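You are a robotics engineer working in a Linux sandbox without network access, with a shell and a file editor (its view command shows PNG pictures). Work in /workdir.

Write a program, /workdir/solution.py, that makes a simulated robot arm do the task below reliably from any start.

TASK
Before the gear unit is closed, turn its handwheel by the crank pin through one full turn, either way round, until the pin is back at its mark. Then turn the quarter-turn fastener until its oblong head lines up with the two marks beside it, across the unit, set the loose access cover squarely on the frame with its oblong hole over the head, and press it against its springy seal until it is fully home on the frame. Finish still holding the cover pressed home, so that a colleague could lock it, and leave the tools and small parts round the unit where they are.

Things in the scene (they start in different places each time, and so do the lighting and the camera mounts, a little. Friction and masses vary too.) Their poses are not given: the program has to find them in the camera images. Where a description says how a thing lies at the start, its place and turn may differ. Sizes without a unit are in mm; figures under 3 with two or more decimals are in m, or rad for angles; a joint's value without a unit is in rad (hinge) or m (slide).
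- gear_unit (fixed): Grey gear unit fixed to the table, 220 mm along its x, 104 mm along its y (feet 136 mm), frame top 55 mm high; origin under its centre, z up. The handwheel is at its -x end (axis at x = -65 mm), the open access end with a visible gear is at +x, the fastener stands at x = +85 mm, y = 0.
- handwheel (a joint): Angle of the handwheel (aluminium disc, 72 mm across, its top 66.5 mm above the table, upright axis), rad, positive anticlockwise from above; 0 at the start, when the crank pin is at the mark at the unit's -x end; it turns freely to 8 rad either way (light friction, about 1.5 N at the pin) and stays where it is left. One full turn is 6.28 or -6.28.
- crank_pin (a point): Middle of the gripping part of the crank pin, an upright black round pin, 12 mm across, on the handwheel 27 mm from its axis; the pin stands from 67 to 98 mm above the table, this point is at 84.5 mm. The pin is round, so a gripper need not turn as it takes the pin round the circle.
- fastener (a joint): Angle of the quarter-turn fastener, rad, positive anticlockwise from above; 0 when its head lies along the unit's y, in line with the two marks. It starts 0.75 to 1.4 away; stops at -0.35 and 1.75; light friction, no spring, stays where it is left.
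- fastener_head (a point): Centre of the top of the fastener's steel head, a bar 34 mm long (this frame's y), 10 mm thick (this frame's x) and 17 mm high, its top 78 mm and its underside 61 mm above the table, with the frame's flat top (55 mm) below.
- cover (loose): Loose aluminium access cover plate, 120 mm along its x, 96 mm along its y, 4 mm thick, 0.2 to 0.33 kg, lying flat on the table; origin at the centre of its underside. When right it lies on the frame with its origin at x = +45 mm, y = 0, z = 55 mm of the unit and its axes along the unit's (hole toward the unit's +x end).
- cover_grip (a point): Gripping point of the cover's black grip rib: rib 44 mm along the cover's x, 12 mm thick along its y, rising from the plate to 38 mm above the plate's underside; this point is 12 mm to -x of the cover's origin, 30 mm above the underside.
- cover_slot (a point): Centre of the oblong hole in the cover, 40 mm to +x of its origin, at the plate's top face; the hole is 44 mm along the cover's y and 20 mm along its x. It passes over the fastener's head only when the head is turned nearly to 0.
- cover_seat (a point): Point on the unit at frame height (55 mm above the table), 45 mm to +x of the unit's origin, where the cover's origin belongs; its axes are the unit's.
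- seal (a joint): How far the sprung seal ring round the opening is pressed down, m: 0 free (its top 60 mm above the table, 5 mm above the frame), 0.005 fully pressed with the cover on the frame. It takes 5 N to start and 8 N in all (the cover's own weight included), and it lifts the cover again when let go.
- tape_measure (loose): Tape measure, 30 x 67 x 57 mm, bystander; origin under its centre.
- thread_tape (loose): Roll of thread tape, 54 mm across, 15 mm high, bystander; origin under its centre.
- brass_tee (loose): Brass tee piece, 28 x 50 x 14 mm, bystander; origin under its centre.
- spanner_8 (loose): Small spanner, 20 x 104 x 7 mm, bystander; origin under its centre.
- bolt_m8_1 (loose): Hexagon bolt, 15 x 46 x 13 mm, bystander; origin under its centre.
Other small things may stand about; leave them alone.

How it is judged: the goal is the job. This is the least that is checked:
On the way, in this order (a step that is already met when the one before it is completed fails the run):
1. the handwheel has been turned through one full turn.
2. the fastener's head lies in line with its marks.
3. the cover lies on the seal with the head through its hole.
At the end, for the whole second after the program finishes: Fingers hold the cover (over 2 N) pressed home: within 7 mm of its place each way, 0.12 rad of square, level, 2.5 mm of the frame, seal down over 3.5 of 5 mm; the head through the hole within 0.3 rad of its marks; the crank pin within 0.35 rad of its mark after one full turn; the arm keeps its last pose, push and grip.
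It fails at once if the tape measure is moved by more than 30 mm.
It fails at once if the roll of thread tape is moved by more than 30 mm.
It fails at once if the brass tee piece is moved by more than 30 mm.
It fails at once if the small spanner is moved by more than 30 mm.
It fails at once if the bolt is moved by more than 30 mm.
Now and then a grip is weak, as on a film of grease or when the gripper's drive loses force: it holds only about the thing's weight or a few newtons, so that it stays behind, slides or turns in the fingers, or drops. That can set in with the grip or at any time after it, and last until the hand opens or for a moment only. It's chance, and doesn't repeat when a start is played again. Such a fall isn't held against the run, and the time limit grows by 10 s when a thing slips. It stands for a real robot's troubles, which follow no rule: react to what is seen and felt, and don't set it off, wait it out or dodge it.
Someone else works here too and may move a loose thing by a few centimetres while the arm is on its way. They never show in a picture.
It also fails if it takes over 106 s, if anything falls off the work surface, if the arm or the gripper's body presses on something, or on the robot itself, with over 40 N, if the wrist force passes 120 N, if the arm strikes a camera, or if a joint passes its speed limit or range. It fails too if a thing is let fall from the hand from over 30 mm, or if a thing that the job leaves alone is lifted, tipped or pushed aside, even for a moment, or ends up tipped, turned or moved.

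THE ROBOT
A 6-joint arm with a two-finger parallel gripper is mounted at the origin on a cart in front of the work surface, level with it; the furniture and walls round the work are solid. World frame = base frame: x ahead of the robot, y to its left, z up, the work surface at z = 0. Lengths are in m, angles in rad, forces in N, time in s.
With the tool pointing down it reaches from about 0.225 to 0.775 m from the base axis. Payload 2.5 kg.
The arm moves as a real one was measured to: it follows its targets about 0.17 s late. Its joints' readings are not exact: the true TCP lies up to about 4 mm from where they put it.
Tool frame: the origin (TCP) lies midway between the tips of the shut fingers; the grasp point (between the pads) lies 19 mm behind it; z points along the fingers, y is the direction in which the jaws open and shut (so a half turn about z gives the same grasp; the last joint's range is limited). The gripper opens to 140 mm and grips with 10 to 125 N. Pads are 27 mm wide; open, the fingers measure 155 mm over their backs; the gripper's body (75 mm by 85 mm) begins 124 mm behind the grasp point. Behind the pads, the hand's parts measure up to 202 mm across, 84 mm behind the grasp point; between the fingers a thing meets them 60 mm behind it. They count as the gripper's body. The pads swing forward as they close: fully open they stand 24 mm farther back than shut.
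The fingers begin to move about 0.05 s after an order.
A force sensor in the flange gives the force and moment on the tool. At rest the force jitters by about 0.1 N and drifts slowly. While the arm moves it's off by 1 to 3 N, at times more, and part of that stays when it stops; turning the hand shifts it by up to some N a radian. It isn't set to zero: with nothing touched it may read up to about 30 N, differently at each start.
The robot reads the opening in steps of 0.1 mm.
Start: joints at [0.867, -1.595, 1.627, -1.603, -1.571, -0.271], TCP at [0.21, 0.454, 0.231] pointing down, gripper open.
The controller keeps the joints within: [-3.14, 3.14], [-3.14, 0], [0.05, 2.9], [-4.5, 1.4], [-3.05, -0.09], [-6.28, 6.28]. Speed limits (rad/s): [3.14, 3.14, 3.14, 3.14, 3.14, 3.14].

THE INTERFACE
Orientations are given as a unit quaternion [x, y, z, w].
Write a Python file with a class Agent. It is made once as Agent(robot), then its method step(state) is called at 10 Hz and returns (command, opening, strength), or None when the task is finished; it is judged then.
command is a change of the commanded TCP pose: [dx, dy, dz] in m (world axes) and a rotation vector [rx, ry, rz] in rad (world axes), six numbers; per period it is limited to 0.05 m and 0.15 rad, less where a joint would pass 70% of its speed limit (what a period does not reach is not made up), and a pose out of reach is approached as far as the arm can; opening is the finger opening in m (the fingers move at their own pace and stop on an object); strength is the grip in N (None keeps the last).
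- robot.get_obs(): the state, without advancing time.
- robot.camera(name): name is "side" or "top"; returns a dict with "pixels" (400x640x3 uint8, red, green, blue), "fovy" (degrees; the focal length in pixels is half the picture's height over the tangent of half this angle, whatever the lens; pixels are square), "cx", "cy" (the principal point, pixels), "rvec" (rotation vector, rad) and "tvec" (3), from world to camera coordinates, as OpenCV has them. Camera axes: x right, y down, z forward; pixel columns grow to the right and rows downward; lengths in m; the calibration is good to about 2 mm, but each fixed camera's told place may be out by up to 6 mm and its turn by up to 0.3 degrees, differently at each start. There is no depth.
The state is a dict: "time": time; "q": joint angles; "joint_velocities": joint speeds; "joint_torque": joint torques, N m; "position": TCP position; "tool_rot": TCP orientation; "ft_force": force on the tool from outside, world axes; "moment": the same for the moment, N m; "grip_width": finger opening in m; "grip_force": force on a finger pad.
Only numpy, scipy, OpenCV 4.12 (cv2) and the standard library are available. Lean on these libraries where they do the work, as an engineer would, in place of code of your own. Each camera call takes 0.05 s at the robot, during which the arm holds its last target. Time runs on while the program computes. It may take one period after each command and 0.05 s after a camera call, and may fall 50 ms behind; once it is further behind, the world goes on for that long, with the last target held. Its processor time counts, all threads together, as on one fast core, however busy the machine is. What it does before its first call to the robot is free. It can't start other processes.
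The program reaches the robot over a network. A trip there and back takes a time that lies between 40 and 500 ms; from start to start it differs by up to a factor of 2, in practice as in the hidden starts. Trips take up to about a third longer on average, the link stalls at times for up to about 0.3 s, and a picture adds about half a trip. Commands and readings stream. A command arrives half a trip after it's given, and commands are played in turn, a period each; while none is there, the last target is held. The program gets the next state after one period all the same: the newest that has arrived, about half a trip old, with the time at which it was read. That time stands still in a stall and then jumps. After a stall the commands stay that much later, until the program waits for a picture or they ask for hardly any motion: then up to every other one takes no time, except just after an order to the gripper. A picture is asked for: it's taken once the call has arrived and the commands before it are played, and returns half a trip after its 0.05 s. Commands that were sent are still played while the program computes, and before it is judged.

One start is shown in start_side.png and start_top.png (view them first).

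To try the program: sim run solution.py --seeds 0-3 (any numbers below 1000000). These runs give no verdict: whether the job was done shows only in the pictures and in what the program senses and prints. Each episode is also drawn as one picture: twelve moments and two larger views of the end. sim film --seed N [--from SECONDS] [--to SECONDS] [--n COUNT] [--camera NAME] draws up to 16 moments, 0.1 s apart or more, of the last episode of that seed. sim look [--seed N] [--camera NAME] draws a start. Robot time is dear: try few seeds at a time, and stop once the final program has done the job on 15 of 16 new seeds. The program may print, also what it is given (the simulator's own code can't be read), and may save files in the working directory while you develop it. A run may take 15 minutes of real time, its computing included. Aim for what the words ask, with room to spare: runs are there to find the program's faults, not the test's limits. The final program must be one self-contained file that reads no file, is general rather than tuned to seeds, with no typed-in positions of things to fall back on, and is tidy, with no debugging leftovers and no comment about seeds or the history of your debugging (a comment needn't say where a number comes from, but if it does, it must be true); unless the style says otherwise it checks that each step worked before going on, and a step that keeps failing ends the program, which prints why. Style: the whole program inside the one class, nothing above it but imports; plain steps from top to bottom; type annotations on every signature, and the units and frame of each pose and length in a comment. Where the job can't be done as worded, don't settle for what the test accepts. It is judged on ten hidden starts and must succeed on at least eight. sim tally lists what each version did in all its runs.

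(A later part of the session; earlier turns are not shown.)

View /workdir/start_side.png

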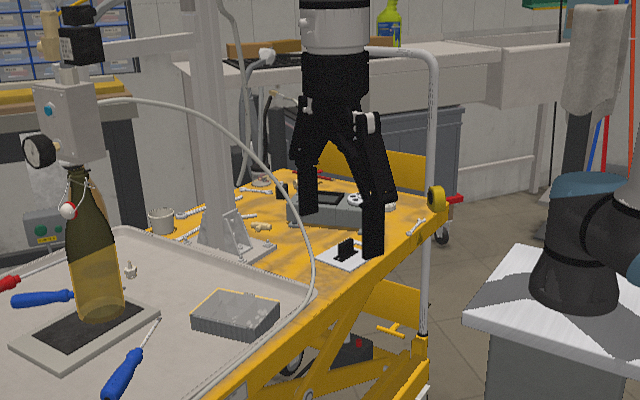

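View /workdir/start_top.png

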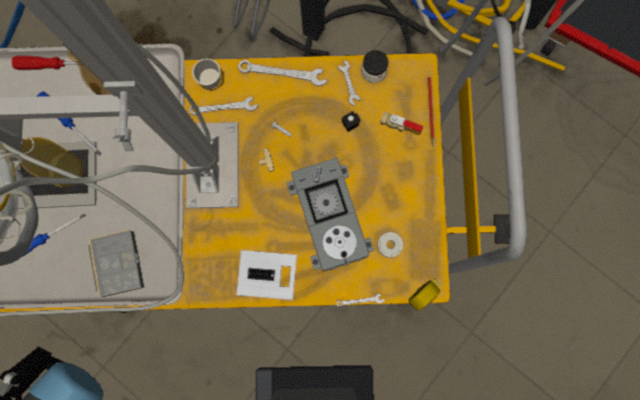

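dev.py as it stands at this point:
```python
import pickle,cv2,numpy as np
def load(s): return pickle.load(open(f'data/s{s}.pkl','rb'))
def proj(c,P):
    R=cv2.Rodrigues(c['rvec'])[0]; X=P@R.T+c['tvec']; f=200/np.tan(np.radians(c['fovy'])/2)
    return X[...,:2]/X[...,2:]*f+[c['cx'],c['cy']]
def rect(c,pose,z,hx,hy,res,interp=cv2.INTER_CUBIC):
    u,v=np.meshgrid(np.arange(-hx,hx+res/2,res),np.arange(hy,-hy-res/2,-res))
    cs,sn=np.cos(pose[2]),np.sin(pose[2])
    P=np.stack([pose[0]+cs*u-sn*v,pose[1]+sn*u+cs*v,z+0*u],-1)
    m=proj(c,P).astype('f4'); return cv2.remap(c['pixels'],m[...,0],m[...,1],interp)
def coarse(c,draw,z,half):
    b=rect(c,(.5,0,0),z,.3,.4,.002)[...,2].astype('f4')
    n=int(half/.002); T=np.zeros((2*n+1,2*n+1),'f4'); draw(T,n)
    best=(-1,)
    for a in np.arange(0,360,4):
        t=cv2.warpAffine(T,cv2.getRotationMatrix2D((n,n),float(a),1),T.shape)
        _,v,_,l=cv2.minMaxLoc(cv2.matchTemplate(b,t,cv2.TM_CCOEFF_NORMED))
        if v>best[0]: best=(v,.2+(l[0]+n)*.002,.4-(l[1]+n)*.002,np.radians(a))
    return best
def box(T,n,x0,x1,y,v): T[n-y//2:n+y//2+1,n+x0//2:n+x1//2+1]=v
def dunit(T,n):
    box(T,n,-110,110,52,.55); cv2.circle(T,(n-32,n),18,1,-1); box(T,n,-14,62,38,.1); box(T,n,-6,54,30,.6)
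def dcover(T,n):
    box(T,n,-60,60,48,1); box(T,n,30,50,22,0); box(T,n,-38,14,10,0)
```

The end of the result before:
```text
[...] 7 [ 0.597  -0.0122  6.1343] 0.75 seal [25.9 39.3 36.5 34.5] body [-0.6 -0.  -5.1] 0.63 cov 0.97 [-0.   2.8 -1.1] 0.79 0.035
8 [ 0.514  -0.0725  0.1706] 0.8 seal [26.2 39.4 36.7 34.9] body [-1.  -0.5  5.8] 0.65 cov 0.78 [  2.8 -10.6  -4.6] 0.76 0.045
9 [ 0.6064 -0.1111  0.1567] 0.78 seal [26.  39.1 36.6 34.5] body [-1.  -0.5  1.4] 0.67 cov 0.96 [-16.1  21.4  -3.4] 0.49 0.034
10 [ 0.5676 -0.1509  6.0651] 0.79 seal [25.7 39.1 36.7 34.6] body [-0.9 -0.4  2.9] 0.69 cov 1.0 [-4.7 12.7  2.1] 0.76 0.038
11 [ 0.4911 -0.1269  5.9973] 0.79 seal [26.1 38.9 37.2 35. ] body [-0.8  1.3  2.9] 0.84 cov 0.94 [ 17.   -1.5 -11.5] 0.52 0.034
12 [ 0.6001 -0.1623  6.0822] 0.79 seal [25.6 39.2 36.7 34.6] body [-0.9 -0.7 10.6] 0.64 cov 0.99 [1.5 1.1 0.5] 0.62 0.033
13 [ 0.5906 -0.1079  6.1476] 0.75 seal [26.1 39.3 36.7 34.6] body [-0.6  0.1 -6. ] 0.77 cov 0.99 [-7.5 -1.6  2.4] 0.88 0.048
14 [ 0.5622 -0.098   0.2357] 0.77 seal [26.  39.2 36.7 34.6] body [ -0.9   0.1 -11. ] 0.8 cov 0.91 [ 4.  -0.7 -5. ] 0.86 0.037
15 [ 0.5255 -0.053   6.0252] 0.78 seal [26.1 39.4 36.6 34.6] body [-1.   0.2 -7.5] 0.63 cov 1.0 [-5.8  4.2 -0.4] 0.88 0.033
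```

```bash
cd /workdir; cat > e1.py <<'E'
import sys; sys.path.insert(0,'/workdir')
import numpy as np, base, dev
class Agent(base.Agent):
    def step(self,s):
        self.log=getattr(self,'log',False)
        if self.log:
            R=self.place([0,0,-self.u[2]],np.array([s['ft_force']-self.f0,s['position']-self.target[:3],s['moment']-self.m0]))
            print(f"{s['time']:.2f} o{self.opening*1e3:.0f} w{s['grip_width']*1e3:.1f} g{s['grip_force']:.1f} F{R[0].round(1)} d{(R[1]*1e3).round(2)} M{R[2].round(2)}")
        return super().step(s)
    def job(self):
        self.target=np.r_[self.state['position'],self.yaw()]
        c=self.robot.camera('top')
        t=np.linspace(0,2*np.pi,72,endpoint=False); t=t[abs(t-np.pi)>.35]
        disc=np.stack([np.c_[-.065+.035*np.cos(t),.035*np.sin(t),.0665+0*t],np.c_[-np.sin(t),np.cos(t),0*t]],1)
        u,q=self.fit_edges(c,np.vstack([disc,self.rectangle(-.013,.065,.0367,.06,-1)]),self.place,dev.coarse(c,dev.dunit,.058,.125)[1:])
        u[2]=self.wrap(u[2]); self.u=u; print(u,q)
        at=lambda x,y,z,a:np.r_[self.place(u,[x,y,z]),u[2]+a]
        yield from self.move([.3,.15,.2,1.3])
        yield from self.move(at(-.092,0,.125,np.pi/2))
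        yield from self.move(at(-.092,0,.078,np.pi/2),.1)
        yield from self.hold(12)
        self.f0=self.state['ft_force'];self.m0=self.state['moment']
        self.log=True
        for dx in (0,.005,-.005):
            print('dx',dx)
            yield from self.move(at(-.092+dx,0,.078,np.pi/2),.1)
            yield from self.hold(5)
            self.opening=0.0
            yield from self.hold(22)
            self.opening=0.05
            yield from self.hold(8)
        self.log=False
        yield from self.move(at(-.092,0,.14,np.pi/2),.1)
        import pickle
        yield from self.move([.36,-.28,.16,1.5])
        yield from self.hold(5)
        pickle.dump({n:self.robot.camera(n) for n in('top','side')},open('/workdir/data/sp.pkl','wb'))
E
sim run e1.py --seeds 0
```

```text
seed 0: ran (20.9 s, 0.07 s of it while the program computed)
  peaks (forces smoothed over 0.04 s; joint_speed as a share of its limit): {'wrist_N': 24.55, 'joint_speed': 0.29}
  printed:
    [ 0.57103407 -0.17832081 -0.2942183 ] 1.0
    dx 0
    5.48 o50 w50.1 g0.0 F[-0.3 -0.  -0.2] d[-0.  0. -0.] M[ 0.   -0.01  0.  ]
    5.58 o50 w50.1 g0.0 F[-0.2 -0.2 -0.2] d[-0.  0. -0.] M[-0.   -0.02  0.01]
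    5.68 o50 w50.1 g0.0 F[-0.1 -0.2  0.1] d[0. 0. 0.] M[ 0.01 -0.02 -0.01]
    5.78 o50 w50.1 g0.0 F[-0.3 -0.3 -0.2] d[0. 0. 0.] M[ 0.   -0.02 -0.01]
    5.88 o50 w50.1 g0.0 F[-0.3 -0.2 -0.1] d[0. 0. 0.] M[ 0.01 -0.01  0.01]
    5.97 o50 w50.1 g0.0 F[-0.5 -0.1 -0. ] d[0. 0. 0.] M[ 0.   -0.01  0.01]
    6.08 o50 w50.1 g0.0 F[-0.2 -0.  -0.3] d[0. 0. 0.] M[ 0.01 -0.01  0.01]
    6.18 o0 w50.1 g0.0 F[-0.4 -0.2 -0.1] d[0. 0. 0.] M[0.01 0.   0.  ]
    6.28 o0 w50.1 g0.0 F[-0.8 -0.2 -0.5] d[ 0. -0.  0.] M[ 0.01 -0.02  0.  ]
    6.38 o0 w33.9 g0.0 F[-0.1  0.1 -0.6] d[ 0. -0.  0.] M[ 0.   -0.01 -0.  ]
    6.48 o0 w15.0 g9.6 F[-19.9   0.8  17.7] d[-1.17 -0.04 -0.14] M[ 0.28  6.52 -0.01]
    6.58 o0 w14.2 g9.6 F[-19.    0.6  15.6] d[-1.49 -0.04 -0.07] M[ 0.2   6.41 -0.02]
    6.67 o0 w14.2 g9.6 F[-19.3   0.5  15.5] d[-1.51 -0.03 -0.06] M[0.2  6.41 0.01]
    6.78 o0 w14.1 g9.6 F[-19.4   0.7  15.4] d[-1.51 -0.03 -0.06] M[0.21 6.41 0.01]
    6.88 o0 w14.1 g9.6 F[-19.3   0.2  15.1] d[-1.51 -0.03 -0.06] M[0.19 6.39 0.  ]
    6.98 o0 w14.1 g9.6 F[-19.3   0.6  15.3] d[-1.51 -0.03 -0.06] M[ 0.21  6.41 -0.  ]
    7.08 o0 w14.1 g9.6 F[-19.1   0.6  15.2] d[-1.51 -0.03 -0.06] M[ 0.19  6.4  -0.01]
    7.18 o0 w14.1 g9.6 F[-19.6   0.6  15.2] d[-1.51 -0.03 -0.06] M[ 0.2   6.4  -0.01]
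    7.28 o0 w14.1 g9.6 F[-19.1   0.7  14.9] d[-1.51 -0.03 -0.06] M[ 0.2   6.41 -0.01]
    7.38 o0 w14.1 g9.6 F[-18.9   0.2  15.2] d[-1.51 -0.03 -0.06] M[ 0.19  6.41 -0.01]
    7.48 o0 w14.1 g9.6 F[-19.1   0.8  15.1] d[-1.51 -0.03 -0.06] M[ 0.2   6.41 -0.  ]
    7.58 o0 w14.1 g9.6 F[-19.3   0.7  15.3] d[-1.51 -0.03 -0.06] M[ 0.2   6.42 -0.02]
    7.68 o0 w14.1 g9.6 F[-19.3   0.4  15.3] d[-1.51 -0.03 -0.06] M[ 0.2   6.42 -0.01]
    7.78 o0 w14.1 g9.6 F[-19.1   0.6  14.7] d[-1.51 -0.03 -0.06] M[ 0.2   6.4  -0.01]
    7.88 o0 w14.1 g9.6 F[-19.1  -0.   15.3] d[-1.51 -0.03 -0.06] M[ 0.18  6.41 -0.  ]
    7.98 o0 w14.1 g9.6 F[-19.    0.6  14.9] d[-1.51 -0.03 -0.06] M[0.17 6.4  0.  ]
    8.07 o0 w14.1 g9.6 F[-19.    0.9  15.2] d[-1.51 -0.03 -0.06] M[ 0.21  6.4  -0.  ]
    8.18 o0 w14.1 g9.6 F[-19.    0.4  15.2] d[-1.51 -0.03 -0.06] M[ 0.19  6.41 -0.03]
    8.28 o0 w14.1 g9.6 F[-19.3   0.5  15. ] d[-1.51 -0.03 -0.06] M[ 0.19  6.41 -0.  ]
    8.38 o50 w14.1 g9.6 F[-19.4   0.9  15.2] d[-1.51 -0.03 -0.06] M[ 0.2   6.39 -0.01]
    8.47 o50 w14.1 g9.6 F[-19.1   0.5  15.5] d[-1.51 -0.03 -0.06] M[ 0.19  6.41 -0.01]
    8.57 o50 w30.3 g0.0 F[-0.2 -0.1 -0.6] d[-0.08 -0.    0.14] M[ 0.03 -0.04 -0.  ]
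    8.68 o50 w49.7 g0.0 F[-0.6 -0.1 -0.8] d[ 0.   -0.    0.03] M[0.01 0.   0.01]
    8.78 o50 w50.1 g0.0 F[ 0.1  0.1 -0.7] d[0.   0.   0.01] M[ 0.   -0.01  0.  ]
    8.88 o50 w50.1 g0.0 F[-0.5 -0.1 -0.8] d[0. 0. 0.] M[ 0.01 -0.01 -0.02]
    8.98 o50 w50.1 g0.0 F[-0.6 -0.2 -0.4] d[0. 0. 0.] M[ 0.03 -0.02 -0.01]
    9.08 o50 w50.1 g0.0 F[-0.7  0.1 -0.6] d[0. 0. 0.] M[ 0.   -0.    0.01]
    dx 0.005
    9.18 o50 w50.1 g0.0 F[-0.7 -0.1 -0.5] d[-2.5  0.   0. ] M[ 0.02 -0.   -0.01]
    9.28 o50 w50.1 g0.0 F[-0.5  0.3 -0.3] d[-5.  0. -0.] M[0.01 0.   0.01]
    9.38 o50 w50.1 g0.0 F[-0.4  0.5 -1. ] d[-4.46  0.04  0.01] M[0.02 0.02 0.01]
    9.45 o50 w50.1 g0.0 F[-0.7 -0.  -0.8] d[-3.39  0.02  0.02] M[0.01 0.03 0.01]
    9.58 o50 w50.1 g0.0 F[-0.4 -0.3 -0.8] d[-1.02 -0.01  0.01] M[ 0.01 -0.02  0.02]
    9.68 o50 w50.1 g0.0 F[-0.3 -0.6 -0.8] d[-0.33 -0.01 -0.01] M[-0.01 -0.01  0.02]
    9.78 o50 w50.1 g0.0 F[-0.4 -0.8 -0.9] d[-0.11 -0.   -0.01] M[-0.02 -0.01  0.01]
    9.87 o0 w50.1 g0.0 F[-0.5 -0.7 -1. ] d[-0.04  0.   -0.  ] M[-0.01 -0.01  0.02]
    9.97 o0 w50.1 g0.0 F[-0.5 -0.8 -0.6] d[-0.01  0.   -0.  ] M[-0.02 -0.01  0.04]
    10.08 o0 w44.1 g0.0 F[-0.3 -0.4 -0.8] d[ 0. -0.  0.] M[-0.01 -0.01 -0.  ]
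    10.18 o0 w25.9 g9.3 F[-17.4   0.6  18.3] d[-0.79 -0.03 -0.11] M[ 0.33  6.18 -0.  ]
    10.28 o0 w24.5 g9.2 F[-18.    0.2  15.1] d[-1.39 -0.05  0.  ] M[0.18 6.24 0.01]
    10.38 o0 w24.4 g9.2 F[-18.5  -0.3  15.1] d[-1.42 -0.05  0.01] M[ 0.16  6.24 -0.02]
    10.47 o0 w24.4 g9.2 F[-18.1  -0.5  15.1] d[-1.42 -0.05  0.01] M[ 0.18  6.25 -0.01]
    10.58 o0 w24.4 g9.2 F[-18.1  -0.2  14.8] d[-1.42 -0.04  0.01] M[ 0.16  6.24 -0.01]
    10.68 o0 w24.4 g9.2 F[-18.1   0.1  15. ] d[-1.42 -0.04  0.01] M[ 0.18  6.25 -0.  ]
    10.78 o0 w24.4 g9.2 F[-18.1   0.   14.9] d[-1.42 -0.05  0.01] M[ 0.18  6.24 -0.  ]
    10.88 o0 w24.4 g9.2 F[-18.1  -0.1  15.1] d[-1.42 -0.05  0.01] M[0.18 6.25 0.01]
    10.97 o0 w24.4 g9.2 F[-18.1  -0.6  15.1] d[-1.42 -0.05  0.01] M[ 0.17  6.24 -0.  ]
    11.08 o0 w24.4 g9.2 F[-18.1  -0.4  14.8] d[-1.42 -0.05  0.01] M[ 0.19  6.25 -0.  ]
    11.18 o0 w24.4 g9.2 F[-18.1  -0.1  14.9] d[-1.42 -0.05  0.01] M[ 0.17  6.24 -0.  ]
    11.28 o0 w24.4 g9.2 F[-18.   -0.3  14.8] d[-1.42 -0.05  0.01] M[0.17 6.24 0.  ]
    11.38 o0 w24.4 g9.2 F[-18.2  -0.6  14.7] d[-1.42 -0.05  0.01] M[ 0.18  6.24 -0.01]
    11.48 o0 w24.4 g9.2 F[-18.4  -0.1  14.9] d[-1.42 -0.05  0.01] M[ 0.17  6.22 -0.01]
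    11.58 o0 w24.4 g9.2 F[-18.1  -0.3  14.9] d[-1.42 -0.04  0.01] M[ 0.18  6.25 -0.01]
    11.68 o0 w24.4 g9.2 F[-18.2   0.1  15.3] d[-1.42 -0.05  0.01] M[0.19 6.24 0.  ]
    11.78 o0 w24.4 g9.2 F[-18.    0.   15.1] d[-1.42 -0.04  0.01] M[0.17 6.24 0.01]
    11.88 o0 w24.4 g9.2 F[-18.5  -0.3  15. ] d[-1.42 -0.04  0.01] M[ 0.18  6.24 -0.01]
    11.97 o0 w24.4 g9.2 F[-18.1  -0.6  14.8] d[-1.42 -0.05  0.01] M[0.18 6.25 0.  ]
    12.08 o50 w24.4 g9.2 F[-18.3  -0.4  15.2] d[-1.42 -0.05  0.01] M[0.18 6.25 0.01]
    12.18 o50 w24.4 g9.2 F[-18.2  -0.5  15. ] d[-1.42 -0.04  0.01] M[0.17 6.24 0.  ]
    12.28 o50 w28.5 g0.0 F[-0.2 -0.3 -0.8] d[-0.94 -0.01  0.08] M[-0.01 -0.07  0.  ]
    12.38 o50 w49.7 g0.0 F[-0.7  0.3 -0.5] d[ 0.01 -0.    0.07] M[ 0.01 -0.   -0.01]
    12.48 o50 w50.1 g0.0 F[-0.4  0.  -0.5] d[-0.   -0.    0.01] M[ 0.01 -0.02  0.02]
    12.58 o50 w50.1 g0.0 F[-0.4  0.  -0.7] d[-0. -0. -0.] M[ 0.01  0.   -0.01]
    12.68 o50 w50.1 g0.0 F[-0.4  0.1 -0.8] d[ 0.01 -0.    0.  ] M[ 0.01 -0.01  0.01]
    12.78 o50 w50.1 g0.0 F[-0.8 -0.1 -0.7] d[-0. -0. -0.] M[-0.   -0.01 -0.  ]
    dx -0.005
    12.88 o50 w50.1 g0.0 F[-0.4  0.1 -0.5] d[ 2.5  0.  -0. ] M[ 0.01 -0.   -0.01]
    12.98 o50 w50.1 g0.0 F[-0.7  0.1 -0.4] d[ 7.5  0.  -0. ] M[ 0.01 -0.    0.02]
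    13.08 o50 w50.1 g0.0 F[-0.1  0.2 -0.3] d[ 9.9  -0.03  0.  ] M[ 0.   -0.03  0.02]
    13.18 o50 w50.1 g0.0 F[-0.1  0.3 -0.5] d[ 8.59 -0.03 -0.02] M[ 0.03 -0.04  0.01]
    13.28 o50 w50.1 g0.0 F[-0.  -0.6 -1.7] d[ 5.71 -0.   -0.04] M[-0.02 -0.04  0.01]
    13.38 o50 w50.1 g0.0 F[-0.2 -0.  -1.1] d[2.34 0.   0.01] M[ 0.01  0.02 -0.01]
    13.48 o50 w50.1 g0.0 F[-1.1  0.3 -0.8] d[0.78 0.   0.03] M[0.02 0.02 0.01]
    13.57 o50 w50.1 g0.0 F[-0.3 -0.1 -0.9] d[ 0.27 -0.    0.02] M[-0.   -0.01  0.01]
    13.68 o0 w50.1 g0.0 F[-0.1  0.3 -0.7] d[ 0.08 -0.    0.01] M[ 0.03 -0.01 -0.01]
    13.78 o0 w50.1 g0.0 F[-0.3  0.3 -0.7] d[0.02 0.   0.  ] M[ 0.03 -0.03 -0.  ]
    13.88 o0 w44.1 g0.0 F[ 0.1 -0.  -1.2] d[ 0.01 -0.01  0.  ] M[ 0.02 -0.01  0.02]
    13.98 o0 w19.4 g0.0 F[-0.1  0.  -0.6] d[ 0.  0. -0.] M[ 0.03 -0.01 -0.01]
    14.08 o0 w11.1 g11.6 F[11.  -0.  -7.6] d[1.01 0.01 0.21] M[-0.02 -3.67 -0.  ]
    14.18 o0 w11.1 g11.6 F[11.1  0.  -7.6] d[1.01 0.   0.21] M[-0.02 -3.66 -0.  ]
    14.28 o0 w11.1 g11.6 F[10.6  0.  -7.7] d[1.01 0.   0.21] M[-0.03 -3.64 -0.01]
    14.38 o0 w11.1 g11.6 F[10.8 -0.1 -8. ] d[1.01 0.   0.21] M[-0.03 -3.65  0.01]
    14.48 o0 w11.1 g11.6 F[10.8  0.  -7.7] d[1.01 0.   0.21] M[-0.01 -3.64 -0.01]
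    14.58 o0 w11.1 g11.6 F[10.9  0.4 -8. ] d[1.01 0.01 0.21] M[-0.02 -3.64 -0.01]
    14.68 o0 w11.1 g11.6 F[10.9 -0.  -7.8] d[1.01 0.   0.21] M[-0.03 -3.66 -0.01]
    14.78 o0 w11.1 g11.6 F[10.7 -0.  -7.6] d[1.01 0.01 0.21] M[-0.02 -3.65 -0.02]
    14.88 o0 w11.1 g11.6 F[10.6 -0.1 -7.8] d[1.01 0.   0.21] M[-0.02 -3.63 -0.  ]
    14.97 o0 w11.1 g11.6 F[10.8 -0.2 -7.5] d[1.01 0.01 0.21] M[-0.03 -3.65 -0.01]
    15.07 o0 w11.1 g11.6 F[10.9 -0.  -7.6] d[1.01 0.   0.21] M[-0.01 -3.65  0.  ]
    15.18 o0 w11.1 g11.6 F[10.6  0.1 -7.6] d[1.01 0.   0.21] M[-0.02 -3.64 -0.  ]
    15.28 o0 w11.1 g11.6 F[11.   0.2 -7.7] d[1.01 0.   0.21] M[-0.02 -3.64 -0.  ]
    15.38 o0 w11.1 g11.6 F[10.9  0.1 -7.8] d[1.01 0.   0.21] M[-0.03 -3.64 -0.01]
    15.47 o0 w11.1 g11.6 F[11.  -0.1 -8. ] d[1.01 0.   0.21] M[-0.02 -3.64  0.01]
    15.58 o0 w11.1 g11.6 F[10.9  0.1 -7.7] d[1.01 0.01 0.21] M[-0.02 -3.65  0.  ]
    15.68 o0 w11.1 g11.6 F[11.3  0.2 -7.6] d[1.01 0.   0.21] M[-0.02 -3.65 -0.01]
    15.78 o0 w11.1 g11.6 F[11.1  0.1 -7.7] d[1.01 0.01 0.21] M[-0.02 -3.64  0.01]
    15.88 o50 w11.1 g11.6 F[11.1 -0.1 -7.8] d[1.01 0.   0.21] M[-0.03 -3.65 -0.01]
    15.97 o50 w11.1 g11.6 F[10.5  0.2 -7.6] d[1.01 0.   0.21] M[-0.01 -3.65  0.  ]
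    16.08 o50 w17.1 g0.0 F[ 0.5  0.1 -0.9] d[ 0.51 -0.01  0.06] M[ 0.04 -0.07 -0.  ]
    16.18 o50 w41.8 g0.0 F[-0.5  0.  -0.9] d[-0.    0.   -0.04] M[ 0.01 -0.01 -0.01]
    16.27 o50 w49.9 g0.0 F[-0.4  0.2 -0.7] d[-0.    0.   -0.01] M[ 0.01 -0.03  0.  ]
    16.38 o50 w50.1 g0.0 F[-0.5  0.2 -0.7] d[ 0.  0. -0.] M[ 0.02  0.01 -0.  ]
    16.48 o50 w50.1 g0.0 F[-0.6  0.5 -1. ] d[ 0.  0. -0.] M[0.01 0.   0.  ]
    16.58 o50 w50.1 g0.0 F[-0.3  0.3 -0.7] d[ 0.  0. -0.] M[ 0.01 -0.02  0.  ]
seed 0 drawn, picture: /workdir/pics/film_17_0.png
1 run
```

```bash
cd /workdir; cat > solution.py <<'E'
from collections.abc import Callable, Generator
from typing import Any

import cv2
import numpy as np
from scipy.ndimage import map_coordinates
from scipy.optimize import least_squares
from scipy.spatial.transform import Rotation


class Agent:
    """Cranks the handwheel, lines up the fastener, then fits the cover and holds it home.

    Lengths are in m, angles in rad, forces in N, times in s.
    A pose is [x, y, z, yaw, tilt x, tilt y] in the world frame: a turn about z, then a tilt given
    as a rotation vector. The hand's pose is the TCP's; with no yaw or tilt the fingers point down
    and the jaws close along y.
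    An edge list holds (point, direction) pairs in a thing's own frame; seen from above, the
    brighter side of each edge is on the left.
    """

    Steps = Generator[np.ndarray, None, Any]  # yields one motion command per period
    Picture = dict[str, Any]  # as robot.camera returns it

    # Unit frame, m
    WHEEL_X = -0.065
    CRANK_RADIUS = 0.027
    PIN_SIZE = 0.012
    FASTENER_X = 0.085
    HEAD_SIZE = 0.010
    HEAD_TOP = 0.078
    SEAT_X = 0.045
    FRAME_TOP = 0.055
    SEAL_TOP = 0.060
    # Cover frame, m
    RIB_SIZE = 0.012
    RIB_GRIP = np.array([-0.007, 0.0, 0.013])  # TCP when holding the rib, near the centre of mass
    # World frame, m
    PIN_Z = 0.078  # TCP height when holding the pin
    HEAD_Z = 0.065  # TCP height when holding the fastener's head
    TRAVEL_Z = 0.130  # TCP height at which hand and cover clear the pin
    LOOKOUT = np.array([0.28, 0.0, 0.15])  # TCP place that leaves both cameras a free view
    # Hand
    MAX_YAW = 5.3  # rad, keeps the last joint in range
    FINGER_GIVE = 0.045e-3  # m per N on a pad
    LIGHT_GRIP = 10.0  # N
    FIRM_GRIP = 60.0  # N
    PRESS = 15.0  # N, well over the 8 N that the seal takes

    def __init__(self, robot: Any) -> None:
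        cv2.setNumThreads(1)
        self.robot = robot
        self.state: dict[str, Any] = {}
        self.target = np.zeros(6)  # commanded pose of the hand
        self.opening = 0.05  # m
        self.strength = self.LIGHT_GRIP
        self.unit = np.zeros(6)  # pose of the gear unit, first as seen, then as felt
        self.shift = {"top": np.zeros(2), "side": np.zeros(2)}  # pixels, camera corrections
        self.pictures: dict[str, Agent.Picture] = {}

        rim = np.linspace(-2.8, 2.8, 64)  # rad round the handwheel, leaving out the pin
        flat = np.zeros_like(rim)
        disc = np.stack([np.c_[self.WHEEL_X + 0.035 * np.cos(rim), 0.035 * np.sin(rim), flat + 0.0665],
                         np.c_[-np.sin(rim), np.cos(rim), flat]], axis=1)
        self.unit_edges = np.vstack([disc, self.rectangle(-0.013, 0.065, 0.0367, self.SEAL_TOP, -1)])
        self.cover_edges = np.vstack([self.rectangle(-0.060, 0.060, 0.048, 0.004, 1),
                                      self.rectangle(0.030, 0.050, 0.022, 0.004, -1)])
        self.plan = self.job()

    def step(self, state: dict[str, Any]) -> tuple[np.ndarray, float, float] | None:
        self.state = state
        try:
            return next(self.plan), self.opening, self.strength
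        except StopIteration:
            self.say("done: holding the cover pressed home")
        except RuntimeError as reason:
            self.say(f"giving up: {reason}")
        return None

    def say(self, text: str) -> None:
        print(f"{self.state['time']:5.1f} s  {text}")

    # ---------------------------------------------------------------- the job

    def job(self) -> Steps:
        x_axis = Rotation.from_quat(self.state["tool_rot"]).apply([1, 0, 0])
        self.target = np.r_[self.state["position"], np.arctan2(x_axis[1], x_axis[0]), 0, 0]
        yield from self.find_unit()
        yield from self.turn_handwheel()
        yield from self.align_fastener()
        yield from self.fit_cover()

    def find_unit(self) -> Steps:
        for _ in range(3):
            yield from self.look()
            self.unit, quality = self.see_unit()
            self.say(f"unit {self.unit.round(4)} {quality:.2f}")
            if quality > 0.6:
                return
        raise RuntimeError("the gear unit is not to be seen")

    def turn_handwheel(self) -> Steps:
        """One turn clockwise. On the way the pin is felt along the unit's x, then along its y."""
        seen_unit = self.unit.copy()
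        full_turn = -2 * np.pi
        angle = 0.0
        to_feel = [0.0, -np.pi / 2]
        for _ in range(3):
            yield from self.travel(self.pin_pose(angle, radial=angle in to_feel), 0.05)
            while to_feel:
                if angle != to_feel[0]:
                    angle = yield from self.crank(angle, to_feel[:1])
                    if angle != to_feel[0]:
                        break
                yield from self.move(self.pin_pose(angle, radial=True))
                yield from self.feel(self.PIN_SIZE)
                to_feel.pop(0)
            else:
                angle = yield from self.crank(angle, [full_turn - 0.15, full_turn])
            self.aim_camera("top", seen_unit)
            yield from self.look()
            angle += self.wrap(self.see_wheel() - angle)
            self.say(f"handwheel at {angle:.2f} rad")
            if abs(angle - full_turn) < 0.12:
                return
        raise RuntimeError("the handwheel does not come round to its mark")

    def crank(self, angle: float, stops: list[float]) -> Steps:
        """Take the pin from a wheel angle through the stops; returns the last angle it was held at.

        The hand turns with the wheel, so the pads always push the pin squarely along its way.
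        """
        yield from self.move(self.pin_pose(angle))
        yield from self.grip(self.LIGHT_GRIP)
        held_at = angle
        for stop in stops:
            for share in self.ramp(abs(stop - angle) / 1.2):
                if abs(self.state["grip_width"] - self.PIN_SIZE) > 0.005:
                    self.say("lost the pin")
                    yield from self.release(0.04)
                    return held_at
                held_at = angle + share * (stop - angle)
                yield from self.go(self.pin_pose(held_at))
            held_at = angle = stop
        yield from self.settle()
        self.say(f"crank end w {self.state['grip_width']:.4f}")
        yield from self.release(0.04)
        return held_at

    def pin_pose(self, angle: float, radial: bool = False) -> np.ndarray:
        """Hand pose at the pin for a wheel angle, jaws along the pin's way or along the radius."""
        pin = [self.WHEEL_X - self.CRANK_RADIUS * np.cos(angle), -self.CRANK_RADIUS * np.sin(angle), self.PIN_Z]
        yaw_at_mark = np.pi + self.wrap(self.unit[3], np.pi)
        return np.r_[self.place(self.unit, pin), yaw_at_mark + angle - radial * np.pi / 2, 0, 0]

    def align_fastener(self) -> Steps:
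        """Turn the head to its marks, feeling for its axis before and after."""
        for _ in range(3):
            angle = self.see_fastener()
            self.say(f"fastener at {angle:.2f} rad")
            if abs(angle) < 0.12:
                return
            yaw = self.hand_yaw(self.unit[3] + np.pi / 2 + angle, -angle)
            yield from self.travel(self.head_pose(yaw), 0.035)
            yield from self.feel(self.HEAD_SIZE)
            yield from self.move(self.head_pose(yaw))
            yield from self.grip(self.LIGHT_GRIP)
            yield from self.move(self.head_pose(yaw - angle), turn=1.0)
            yield from self.release(0.025)
            yield from self.feel(self.HEAD_SIZE)
            yield from self.look()
        raise RuntimeError("the fastener does not line up with its marks")

    def head_pose(self, yaw: float) -> np.ndarray:
        """Hand pose on the fastener's axis."""
        return np.r_[self.place(self.unit, [self.FASTENER_X, 0, self.HEAD_Z]), yaw, 0, 0]

    def feel(self, size: float) -> Steps:
        """Correct the unit's place along the jaws by pinching a part of it of this size (m).

        The first pad to arrive stops the fingers: the opening tells how far off centre the part
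        is, and the wrist force tells on which side.
        """
        opening = self.opening
        for _ in range(3):
            yield from self.settle()
            free_force = self.state["ft_force"]
            yield from self.grip(self.LIGHT_GRIP)
            jaw_axis = self.rotation(self.target).apply([0, 1, 0])
            push = (self.state["ft_force"] - free_force) @ jaw_axis
            pad_force = self.state["grip_force"] + abs(push) / 2
            off_centre = (self.state["grip_width"] - size) / 2 + self.FINGER_GIVE * pad_force
            offset = (self.state["position"] - self.target[:3]) @ jaw_axis + np.sign(push) * off_centre
            self.say(f"feel push {push:.1f} w {self.state['grip_width']*1e3:.1f} g {self.state['grip_force']:.1f} off {off_centre*1e3:.1f} -> {offset*1e3:.1f}")
            yield from self.release(opening)
            if off_centre > -0.002 and (abs(push) > 2 or off_centre < 0.001):
                self.unit[:3] += offset * jaw_axis
                return
        raise RuntimeError("the fingers do not find the unit where the camera shows it")

    def fit_cover(self) -> Steps:
        self.aim_camera("top", self.see_unit()[0])
        self.aim_camera("side", self.fit(["side"], self.unit_edges, self.flat_pose(self.unit), [0, 0, 0], (10, 6, 3, 2))[0] * 0 @ np.zeros((3, 6)) + self.unit)
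        cover, quality = self.see_cover()
        self.say(f"cover {cover.round(4)} {quality:.2f}")
        turn = self.wrap(self.unit[3] - cover[3])
        yaw = self.hand_yaw(cover[3], turn)
        grasp = np.r_[self.place(cover, self.RIB_GRIP), yaw, 0, 0]
        self.opening = 0.04
        yield from self.move(np.r_[grasp[:2], self.TRAVEL_Z, grasp[3:]])
        yield from self.move(grasp + [0, 0, 0.045, 0, 0, 0])
        yield from self.settle()
        self.snap("side")
        self.log = True
        yield from self.move(grasp, speed=0.1)
        yield from self.settle()
        yield from self.grip(self.FIRM_GRIP)
        yield from self.move(np.r_[grasp[:2], self.TRAVEL_Z, grasp[3:]], speed=0.2)
        home = np.r_[self.place(self.unit, self.RIB_GRIP + [self.SEAT_X, 0, self.FRAME_TOP]), yaw + turn, 0, 0]
        yield from self.move(np.r_[home[:2], self.TRAVEL_Z, home[3:]], speed=0.2)
        yield from self.move(home + [0, 0, 0.030, 0, 0, 0], speed=0.1)
        yield from self.settle()
        self.snap("side")
        yield np.zeros(6)
        free = self.state["ft_force"][2]
        while self.state["ft_force"][2] - free < self.PRESS and self.target[2] > home[2] - 0.012:
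            lead = 0.004 if self.state["ft_force"][2] - free < 4 else 0.001
            z = min(self.target[2], max(self.target[2] - 0.001, self.state["position"][2] - lead))
            yield from self.go(np.r_[home[:2], z, home[3:]])
        for _ in range(10):
            yield np.zeros(6)
        self.snap("side")

    # ---------------------------------------------------------------- moving

    def go(self, pose: np.ndarray) -> Steps:
        """One period toward a hand pose."""
        turn = self.rotation(pose) * self.rotation(self.target).inv()
        command = np.r_[pose[:3] - self.target[:3], turn.as_rotvec()]
        self.target = pose.copy()
        yield command

    @staticmethod
    def ramp(duration: float) -> np.ndarray:
        """Shares of a way, one per period, that takes this long at full speed; eased at both ends."""
        count = int(np.ceil(duration * 10))
        if count == 0:
            return np.zeros(0)
        return np.cumsum(np.convolve(np.ones(count), np.ones(min(count, 4)))) / (count * min(count, 4))

    def move(self, pose: np.ndarray, speed: float = 0.35, turn: float = 1.4) -> Steps:
        """Straight to a hand pose, at no more than speed (m/s) and turn (rad/s)."""
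        start, way = self.target, pose - self.target
        for share in self.ramp(max(np.linalg.norm(way[:3]) / speed, np.linalg.norm(way[3:]) / turn)):
            yield from self.go(start + share * way)

    def travel(self, pose: np.ndarray, opening: float) -> Steps:
        """Over to a hand pose at travel height, and down to it with this opening (m)."""
        self.opening = opening
        yield from self.move(np.r_[pose[:2], self.TRAVEL_Z, pose[3:]])
        yield from self.move(pose, speed=0.12)

    def settle(self) -> Steps:
        """Wait until the readings show the hand at rest at its target."""
        down = self.rotation(self.target) * Rotation.from_rotvec([np.pi, 0, 0])
        for _ in range(40):
            before = self.state
            yield np.zeros(6)
            now = self.state
            if (now["time"] > before["time"]
                    and np.linalg.norm(now["position"] - before["position"]) < 0.0003
                    and np.linalg.norm(now["position"] - self.target[:3]) < 0.003
                    and (Rotation.from_quat(now["tool_rot"]) * down.inv()).magnitude() < 0.015):
                return
        raise RuntimeError("the arm does not reach its target")

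    def grip(self, strength: float) -> Steps:
        """Close the fingers and wait until they have stopped."""
        self.opening, self.strength = 0.0, strength
        still = 0
        for _ in range(30):
            before = self.state
            yield np.zeros(6)
            now = self.state
            if now["time"] > before["time"]:
                closed = now["grip_force"] > 0.5 or now["grip_width"] < 0.003
                still = still + 1 if closed and abs(now["grip_width"] - before["grip_width"]) < 0.0005 else 0
            if still == 2:
                return

    def release(self, opening: float) -> Steps:
        """Open the fingers to this width (m) and wait for them."""
        self.opening, self.strength = opening, self.LIGHT_GRIP
        for _ in range(30):
            yield np.zeros(6)
            if self.state["grip_width"] > opening - 0.004 and self.state["grip_force"] < 0.5:
                return
        raise RuntimeError("the fingers do not open")

    def hand_yaw(self, yaw: float, turn: float) -> float:
        """The nearest yaw that gives the same grasp as this one and leaves room for a turn."""
        options = self.wrap(yaw) + np.pi * np.arange(-2, 3)
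        options = options[(abs(options) < self.MAX_YAW) & (abs(options + turn) < self.MAX_YAW)]
        return options[abs(options - self.target[3]).argmin()]

    # ---------------------------------------------------------------- seeing

    def look(self) -> Steps:
        """Lift the hand, draw it back out of view and take both pictures."""
        yield from self.move(np.r_[self.target[:2], max(self.target[2], self.TRAVEL_Z), self.target[3:]], speed=0.2)
        yield from self.move(np.r_[self.LOOKOUT, self.target[3], 0, 0])
        self.snap("top")
        self.snap("side")

    def snap(self, name: str) -> None:
        self.pictures[name] = self.robot.camera(name)

    def aim_camera(self, name: str, seen_unit: np.ndarray) -> None:
        """Correct a camera that shows the unit at this pose, so that it shows it where it was felt."""
        middle = [0, 0, self.SEAL_TOP]
        self.shift[name] += (self.project(name, self.place(seen_unit, middle))
                             - self.project(name, self.place(self.unit, middle)))

    def see_unit(self) -> tuple[np.ndarray, float]:
        """The unit's pose in the top picture, and the share of its edges found."""
        def shade(x: np.ndarray, y: np.ndarray) -> np.ndarray:
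            return np.select([np.hypot(x - self.WHEEL_X, y) < 0.036,
                              (abs(x - 0.026) < 0.032) & (abs(y) < 0.030),
                              (abs(x - 0.026) < 0.039) & (abs(y) < 0.037),
                              (abs(x) < 0.110) & (abs(y) < 0.052)], [1.0, 0.6, 0.1, 0.55])

        pose = self.search(shade, 0.120, 0.060, self.SEAL_TOP)
        change, quality = self.fit(["top"], self.unit_edges, self.flat_pose(pose), [0, 0, 0])
        return pose + [change[0], change[1], 0, change[2], 0, 0], quality

    def see_cover(self) -> tuple[np.ndarray, float]:
        def shade(x: np.ndarray, y: np.ndarray) -> np.ndarray:
            hole = (abs(x - 0.040) < 0.010) & (abs(y) < 0.022)
            rib = (abs(x + 0.012) < 0.028) & (abs(y) < 0.011)
            return (abs(x) < 0.060) & (abs(y) < 0.048) & ~hole & ~rib

        pose = self.search(shade, 0.069, 0.057, 0.004)
        change, quality = self.fit(["top"], self.cover_edges, self.flat_pose(pose), [0, 0, 0])
        return pose + [change[0], change[1], 0, change[2], 0, 0], quality

    def flat_pose(self, pose):
        return lambda v, p: self.place(pose + [v[0], v[1], 0, v[2], 0, 0], p)

    def see_wheel(self) -> float:
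        """The handwheel's angle within one turn, from its dark pin and the three holes opposite."""
        angles = np.arange(-np.pi, np.pi, 0.01)
        spots = [(np.pi, self.CRANK_RADIUS, 0.083), (0, 0.022, 0.0665), (1.05, 0.022, 0.0665), (-1.05, 0.022, 0.0665)]
        brightness = np.zeros_like(angles)
        for bearing, radius, z in spots:
            for spread in np.linspace(-0.25, 0.25, 7):
                a = angles + bearing + spread
                points = np.c_[self.WHEEL_X + radius * np.cos(a), radius * np.sin(a), np.full_like(a, z)]
                brightness += self.blue("top", self.project("top", self.place(self.unit, points)))
        return angles[brightness.argmin()]

    def see_fastener(self) -> float:
        """The fastener's angle: where the bright rim of its head best stands out from the frame."""
        across, along = np.meshgrid([-0.007, -0.003, 0.003, 0.007], np.linspace(-0.015, 0.015, 21))
        points = np.stack([across, along, np.full_like(along, self.HEAD_TOP)], axis=-1)
        axis = self.place(self.unit, [self.FASTENER_X, 0, 0])
        angles = np.arange(-0.4, 1.8, 0.01)
        contrast = []
        for angle in angles:
            head = self.place(np.r_[axis, self.unit[3] + angle, 0, 0], points)
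            contrast.append((self.blue("top", self.project("top", head)) @ [-1, 1, 1, -1]).sum())
        return angles[np.argmax(contrast)]

    def search(self, shade: Callable[[np.ndarray, np.ndarray], np.ndarray],
               half_x: float, half_y: float, z: float) -> np.ndarray:
        """Rough pose of a thing in the top picture, by matching its shading at height z (m)."""
        cell = 0.003  # m
        xs, ys = np.arange(-half_x, half_x + 1e-6, cell), np.arange(-half_y, half_y + 1e-6, cell)
        template = shade(*np.meshgrid(xs, ys)).astype(np.float32)
        corner, size = np.array([0.05, -0.45]), 301  # world m, cells: the square in front of the arm
        grid = np.dstack(np.meshgrid(np.arange(size), np.arange(size))) * cell + corner
        plan = self.blue("top", self.project("top", np.dstack([grid, np.full((size, size), z)]))).astype(np.float32)
        best, pose = -np.inf, np.zeros(6)
        for degrees in range(0, 360, 4):
            warp = cv2.getRotationMatrix2D((size // 2, size // 2), degrees, 1)
            scores = cv2.matchTemplate(cv2.warpAffine(plan, warp, (size, size)), template, cv2.TM_CCOEFF_NORMED)
            _, score, _, (column, row) = cv2.minMaxLoc(scores)
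            if score > best:
                centre = cv2.invertAffineTransform(warp) @ [column + half_x / cell, row + half_y / cell, 1]
                best, pose = score, np.r_[centre * cell + corner, 0, self.wrap(np.radians(degrees)), 0, 0]
        return pose

    def fit(self, names, edges, to_world, guess, reaches=(3.0, 2.0, 1.5)):
        x = np.array(guess, float)
        for reach in reaches:
            seen = [(name, *self.find_edges(name, to_world(x, edges[:, 0]), to_world(x, edges[:, 0] + 0.001 * edges[:, 1]), reach)) for name in names]
            def miss(v):
                points = to_world(v, edges[:, 0])
                return np.concatenate([((self.project(name, points) - found) * normal).sum(axis=1) * clear for name, found, normal, clear in seen])
            x = least_squares(miss, x, loss="cauchy", f_scale=0.3, x_scale="jac", max_nfev=10).x
        return x, float(np.mean(np.concatenate([s[3] for s in seen]) & (abs(miss(x)) < 0.6)))

    def find_edges(self, name, points, ahead, reach):
        px = self.project(name, points)
        along = self.project(name, ahead) - px
        normal = along[:, ::-1] * [-1, 1] / np.linalg.norm(along, axis=1, keepdims=True)
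        steps = np.arange(-reach, reach + 0.01, 0.125)
        line = px[:, None] + steps[:, None] * normal[:, None]
        drop = self.blue(name, line - 0.75 * normal[:, None]) - self.blue(name, line + 0.75 * normal[:, None])
        peak = drop.max(axis=1)
        weight = np.maximum(drop - 0.7 * peak[:, None], 0) * (abs(steps - steps[drop.argmax(axis=1), None]) < 1.2) + 1e-9
        return px + normal * (weight @ steps / weight.sum(axis=1))[:, None], normal, peak > 10

    def project(self, name: str, points: np.ndarray) -> np.ndarray:
        """Pixels (column, row) of world points in a camera's picture."""
        picture = self.pictures[name]
        seen = points @ cv2.Rodrigues(picture["rvec"])[0].T + picture["tvec"]
        focal = picture["pixels"].shape[0] / 2 / np.tan(np.radians(picture["fovy"]) / 2)
        return seen[..., :2] / seen[..., 2:] * focal + [picture["cx"], picture["cy"]] + self.shift[name]

    def blue(self, name: str, pixels: np.ndarray) -> np.ndarray:
        """The picture's blue at these pixels: metal is bright in it and the yellow table dark."""
        channel = self.pictures[name]["pixels"][..., 2]
        return map_coordinates(channel, [pixels[..., 1], pixels[..., 0]], float, order=1, mode="nearest")

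    # ---------------------------------------------------------------- geometry

    @staticmethod
    def wrap(angle: float, period: float = 2 * np.pi) -> float:
        return (angle + period / 2) % period - period / 2

    @staticmethod
    def rotation(pose: np.ndarray) -> Rotation:
        return Rotation.from_rotvec([pose[4], pose[5], 0]) * Rotation.from_rotvec([0, 0, pose[3]])

    def place(self, pose: np.ndarray, points: np.ndarray | list[float]) -> np.ndarray:
        """World positions of points given in the frame of a pose."""
        return np.asarray(points) @ self.rotation(pose).as_matrix().T + pose[:3]

    @staticmethod
    def rectangle(x0: float, x1: float, half_y: float, z: float, sense: int) -> np.ndarray:
        """Edge list of a level rectangle; sense is 1 if it is brighter than its surround, else -1."""
        corners = np.array([[x0, -half_y, z], [x1, -half_y, z], [x1, half_y, z], [x0, half_y, z]])
        edges = []
        for start, end in zip(corners, np.roll(corners, -1, axis=0)):
            length = np.linalg.norm(end - start)
            along = (end - start) / length
            edges += [[start + d * along, sense * along] for d in np.linspace(0.004, length - 0.004, int(length / 0.003))]
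        return np.array(edges)
E
sed -i '/self.aim_camera("side", self.fit/d' solution.py
cat > t2.py <<'E'
from dev import *
import time
from solution import Agent
for s in range(16):
    A=Agent(None); A.pictures=load(s); t=time.time()
    A.unit,q=A.see_unit(); t1=time.time()-t
    c,qc=A.see_cover()
    print(s,A.unit[[0,1,3]].round(4),round(q,2),c[[0,1,3]].round(3),round(qc,2),'wheel %.2f fast %.2f  t %.2f %.2f'%(A.see_wheel(),A.see_fastener(),t1,time.time()-t-t1))
E
python3 t2.py
cat > rec.py <<'E'
import sys; sys.path.insert(0,'/workdir')
import numpy as np, pickle, solution, traceback
class Agent(solution.Agent):
    def __init__(s,r):
        super().__init__(r); s.L=[]; s.P=[]; s.key=None
    def snap(s,n):
        super().snap(n)
        if s.key is None: s.key=int(abs(s.pictures[n]['tvec'][0])*1e9)%1000000; print('KEY',s.key)
        s.P.append(dict(name=n,pic=s.pictures[n],t=s.state['time'],target=s.target.copy(),unit=s.unit.copy(),shift={k:v.copy() for k,v in s.shift.items()}))
    def step(s,st):
        try: r=super().step(st)
        except Exception: print(traceback.format_exc()); r=None
        s.L.append((st,s.target.copy(),s.opening))
        if r is None or (len(s.L)%200==0): pickle.dump((s.L,s.P),open(f'/workdir/data/r{s.key}.pkl','wb'))
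        return r
E
cat > run.sh <<'E'
sim run ${2:-rec.py} --seeds $1 > last.log; cat last.log | grep -v -e KEY -e drawn
python3 - <<'F'
import re,os
for s,k in re.findall(r'seed (\d+): .*?KEY (\d+)',open('last.log').read(),re.S):
    if os.path.exists(f'data/r{k}.pkl'): os.rename(f'data/r{k}.pkl',f'data/run{s}.pkl')
F
E
```

```text
0 [ 0.571  -0.1783 -0.2941] 1.0 [0.457 0.079 1.542] 0.92 wheel 0.01 fast 1.09  t 0.54 0.56
1 [ 0.5202 -0.1057  0.2741] 1.0 [ 0.501  0.058 -0.437] 0.93 wheel -0.01 fast 1.16  t 0.31 0.38
2 [ 0.5753 -0.05   -0.2525] 0.98 [ 0.451  0.161 -0.011] 0.78 wheel 0.02 fast 0.89  t 0.31 0.56
3 [ 0.5725 -0.0971  0.0523] 1.0 [0.471 0.085 0.926] 0.9 wheel 0.01 fast 0.15  t 0.59 0.69
4 [ 0.5171 -0.1362 -0.257 ] 0.9 [ 0.454  0.104 -2.593] 0.98 wheel 0.01 fast 1.27  t 0.60 0.66
5 [ 0.5508 -0.1061 -0.1269] 1.0 [ 0.545  0.033 -0.728] 1.0 wheel -0.02 fast 0.72  t 0.58 0.68
6 [ 0.5383 -0.0348 -0.0747] 0.99 [ 0.475  0.169 -1.327] 0.99 wheel -0.00 fast 1.15  t 0.61 0.68
7 [ 0.5966 -0.0117 -0.1613] 0.99 [ 0.457  0.163 -1.14 ] 0.97 wheel -0.00 fast 1.22  t 0.61 0.70
8 [ 0.5134 -0.0727  0.1732] 1.0 [0.457 0.109 0.515] 0.78 wheel 0.01 fast 0.81  t 0.57 0.38
9 [ 0.606  -0.1116  0.1684] 1.0 [ 0.452  0.061 -1.975] 0.96 wheel -0.00 fast 0.76  t 0.31 0.35
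10 [ 0.5671 -0.1512 -0.2078] 1.0 [ 0.506  0.042 -1.274] 1.0 wheel -0.03 fast 1.04  t 0.30 0.34
11 [ 0.4906 -0.1265 -0.2903] 0.95 [0.426 0.21  3.064] 0.94 wheel 0.01 fast 1.36  t 0.30 0.34
12 [ 0.5996 -0.1626 -0.1906] 0.99 [ 0.498  0.021 -1.726] 0.99 wheel -0.00 fast -0.34  t 0.29 0.35
13 [ 0.5901 -0.1077 -0.1413] 1.0 [ 0.484  0.151 -1.005] 0.99 wheel -0.01 fast 1.33  t 0.29 0.35
14 [ 0.5616 -0.0978  0.2249] 1.0 [0.529 0.071 2.164] 0.91 wheel -0.00 fast 1.05  t 0.30 0.35
15 [ 0.5252 -0.0525 -0.2698] 1.0 [0.457 0.141 1.686] 1.0 wheel -0.00 fast 1.03  t 0.29 0.35
```

```bash
cd /workdir; cat > t3.py <<'E'
from dev import *
from solution import Agent
T=[];U=[]
for s in range(16):
    A=Agent(None); A.pictures=load(s); A.unit,q=A.see_unit(); U.append(A.unit)
    p=A.place(A.unit,[.085,0,0]); im=rect(A.pictures['top'],(p[0],p[1],A.unit[3]),.078,.03,.03,.0002)
    T.append(cv2.convertScaleAbs(im,alpha=1.8,beta=-80))
pickle.dump(U,open('data/U.pkl','wb'))
cv2.imwrite('m.png',np.vstack([np.hstack(T[i*4:i*4+4]) for i in range(4)])[...,::-1])
E
python3 t3.py
```

View /workdir/m.png

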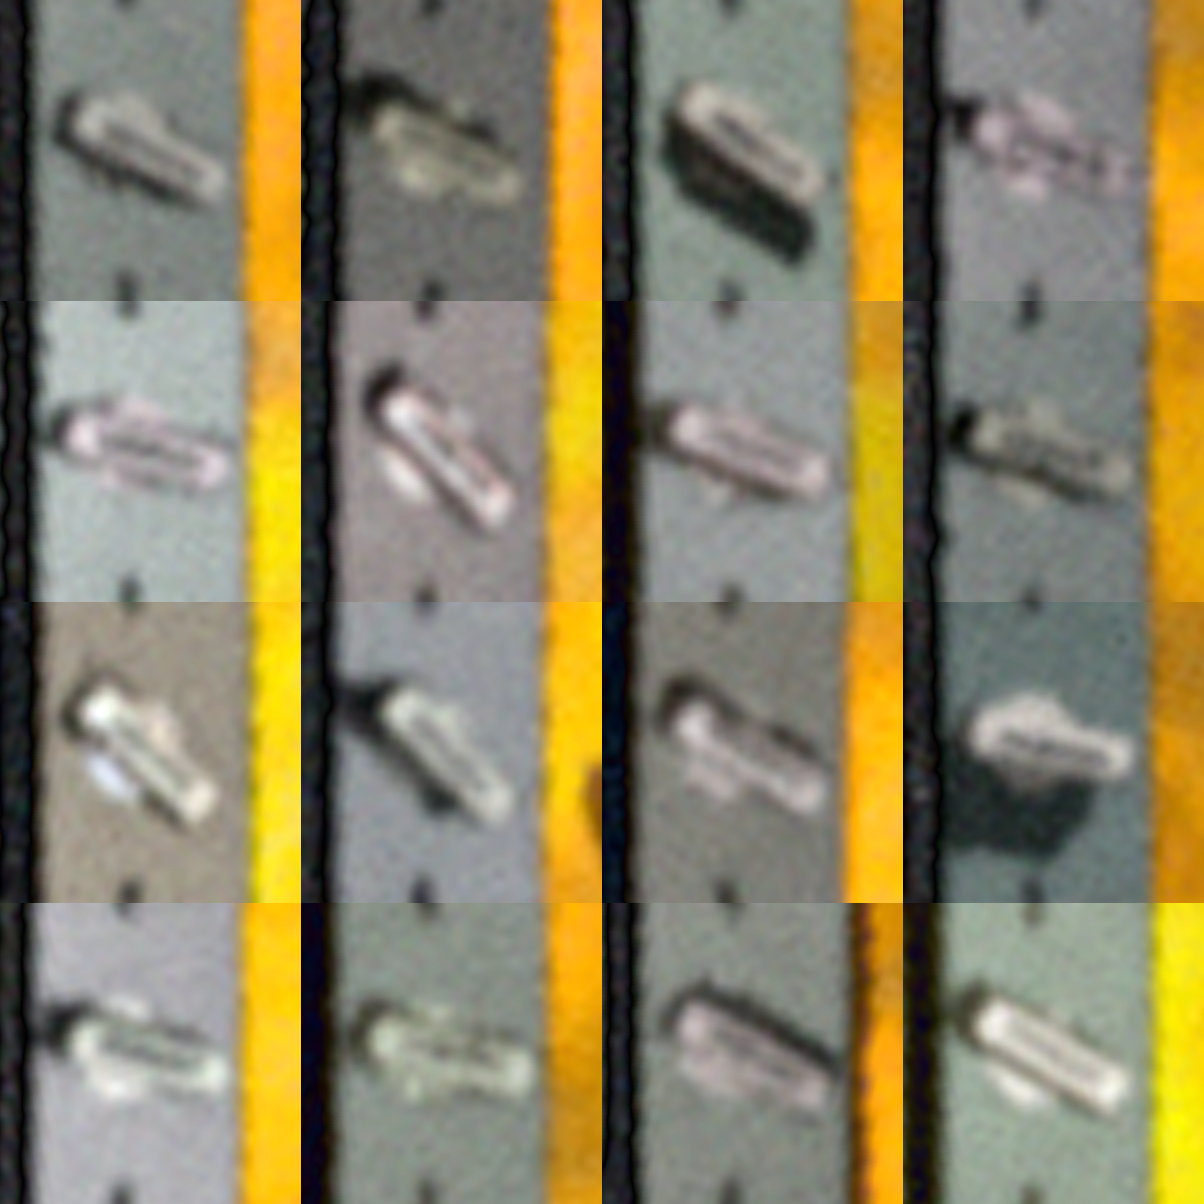

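```bash
cd /workdir; cat > t4.py <<'E'
from dev import *
from solution import Agent
from scipy.ndimage import map_coordinates
U=pickle.load(open('data/U.pkl','rb'))
for s in range(16):
    A=Agent(None); A.pictures=load(s); A.unit=U[s]
    across, along = np.meshgrid(np.linspace(-.006,.006,9), np.linspace(-0.014, 0.014, 21))
    points = np.stack([across, along, np.full_like(along, .078)], axis=-1)
    axis = A.place(A.unit, [.085, 0, 0]); angles=np.arange(-.4,1.8,.01); S=[]
    G=A.pictures['top']['pixels'].astype(float).mean(2)
    for a in angles:
        px=A.project('top',A.place(np.r_[axis,A.unit[3]+a,0,0],points))
        I=map_coordinates(G,[px[...,1],px[...,0]],order=1); p=I.mean(0)
        S.append([np.sum(np.diff(p,2)**2), p@[-1,0,2,0,-2,0,2,0,-1], np.abs(np.diff(p)).sum(),min(I[:10].mean(0)@[-1,0,2,0,-2,0,2,0,-1],I[11:].mean(0)@[-1,0,2,0,-2,0,2,0,-1])])
    S=np.array(S); b=S.argmax(0)
    print(s,angles[b].round(2),[round(S[abs(angles-angles[b[k]])>.35,k].max()/S[b[k],k],2) for k in range(4)])
E
python3 t4.py | sed 's/np.float64//g'
```

```text
0 [1.07 1.07 1.08 1.06] [(0.16), (0.13), (0.5), (0.01)]
1 [1.07 1.15 1.09 1.12] [(0.2), (0.22), (0.71), (0.15)]
2 [0.94 0.91 0.92 0.93] [(0.09), (0.39), (0.66), (0.03)]
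3 [1.66 1.2  1.64 1.08] [(0.99), (0.49), (0.97), (0.96)]
4 [1.31 1.29 0.84 1.28] [(0.22), (0.13), (0.98), (0.16)]
5 [0.77 0.75 0.76 0.81] [(0.17), (0.16), (0.49), (0.09)]
6 [1.2  1.19 1.19 1.18] [(0.15), (0.16), (0.47), (-0.04)]
7 [1.26 1.26 1.25 1.2 ] [(0.39), (0.21), (0.95), (0.17)]
8 [0.79 0.8  0.8  0.79] [(0.21), (0.07), (0.57), (0.01)]
9 [0.76 0.76 0.78 0.71] [(0.09), (0.19), (0.58), (0.15)]
10 [1.02 1.01 1.02 1.07] [(0.25), (0.07), (0.48), (-0.03)]
11 [1.35 1.34 1.36 1.34] [(0.07), (0.34), (0.66), (-0.09)]
12 [1.35 1.35 1.38 1.41] [(0.28), (0.11), (0.95), (-0.02)]
13 [1.34 1.32 1.31 1.4 ] [(0.29), (0.13), (0.59), (-0.05)]
14 [1.05 1.05 1.04 1.09] [(0.49), (0.04), (0.6), (-0.03)]
15 [1.05 1.04 1.04 1.04] [(0.07), (0.07), (0.32), (0.01)]
```

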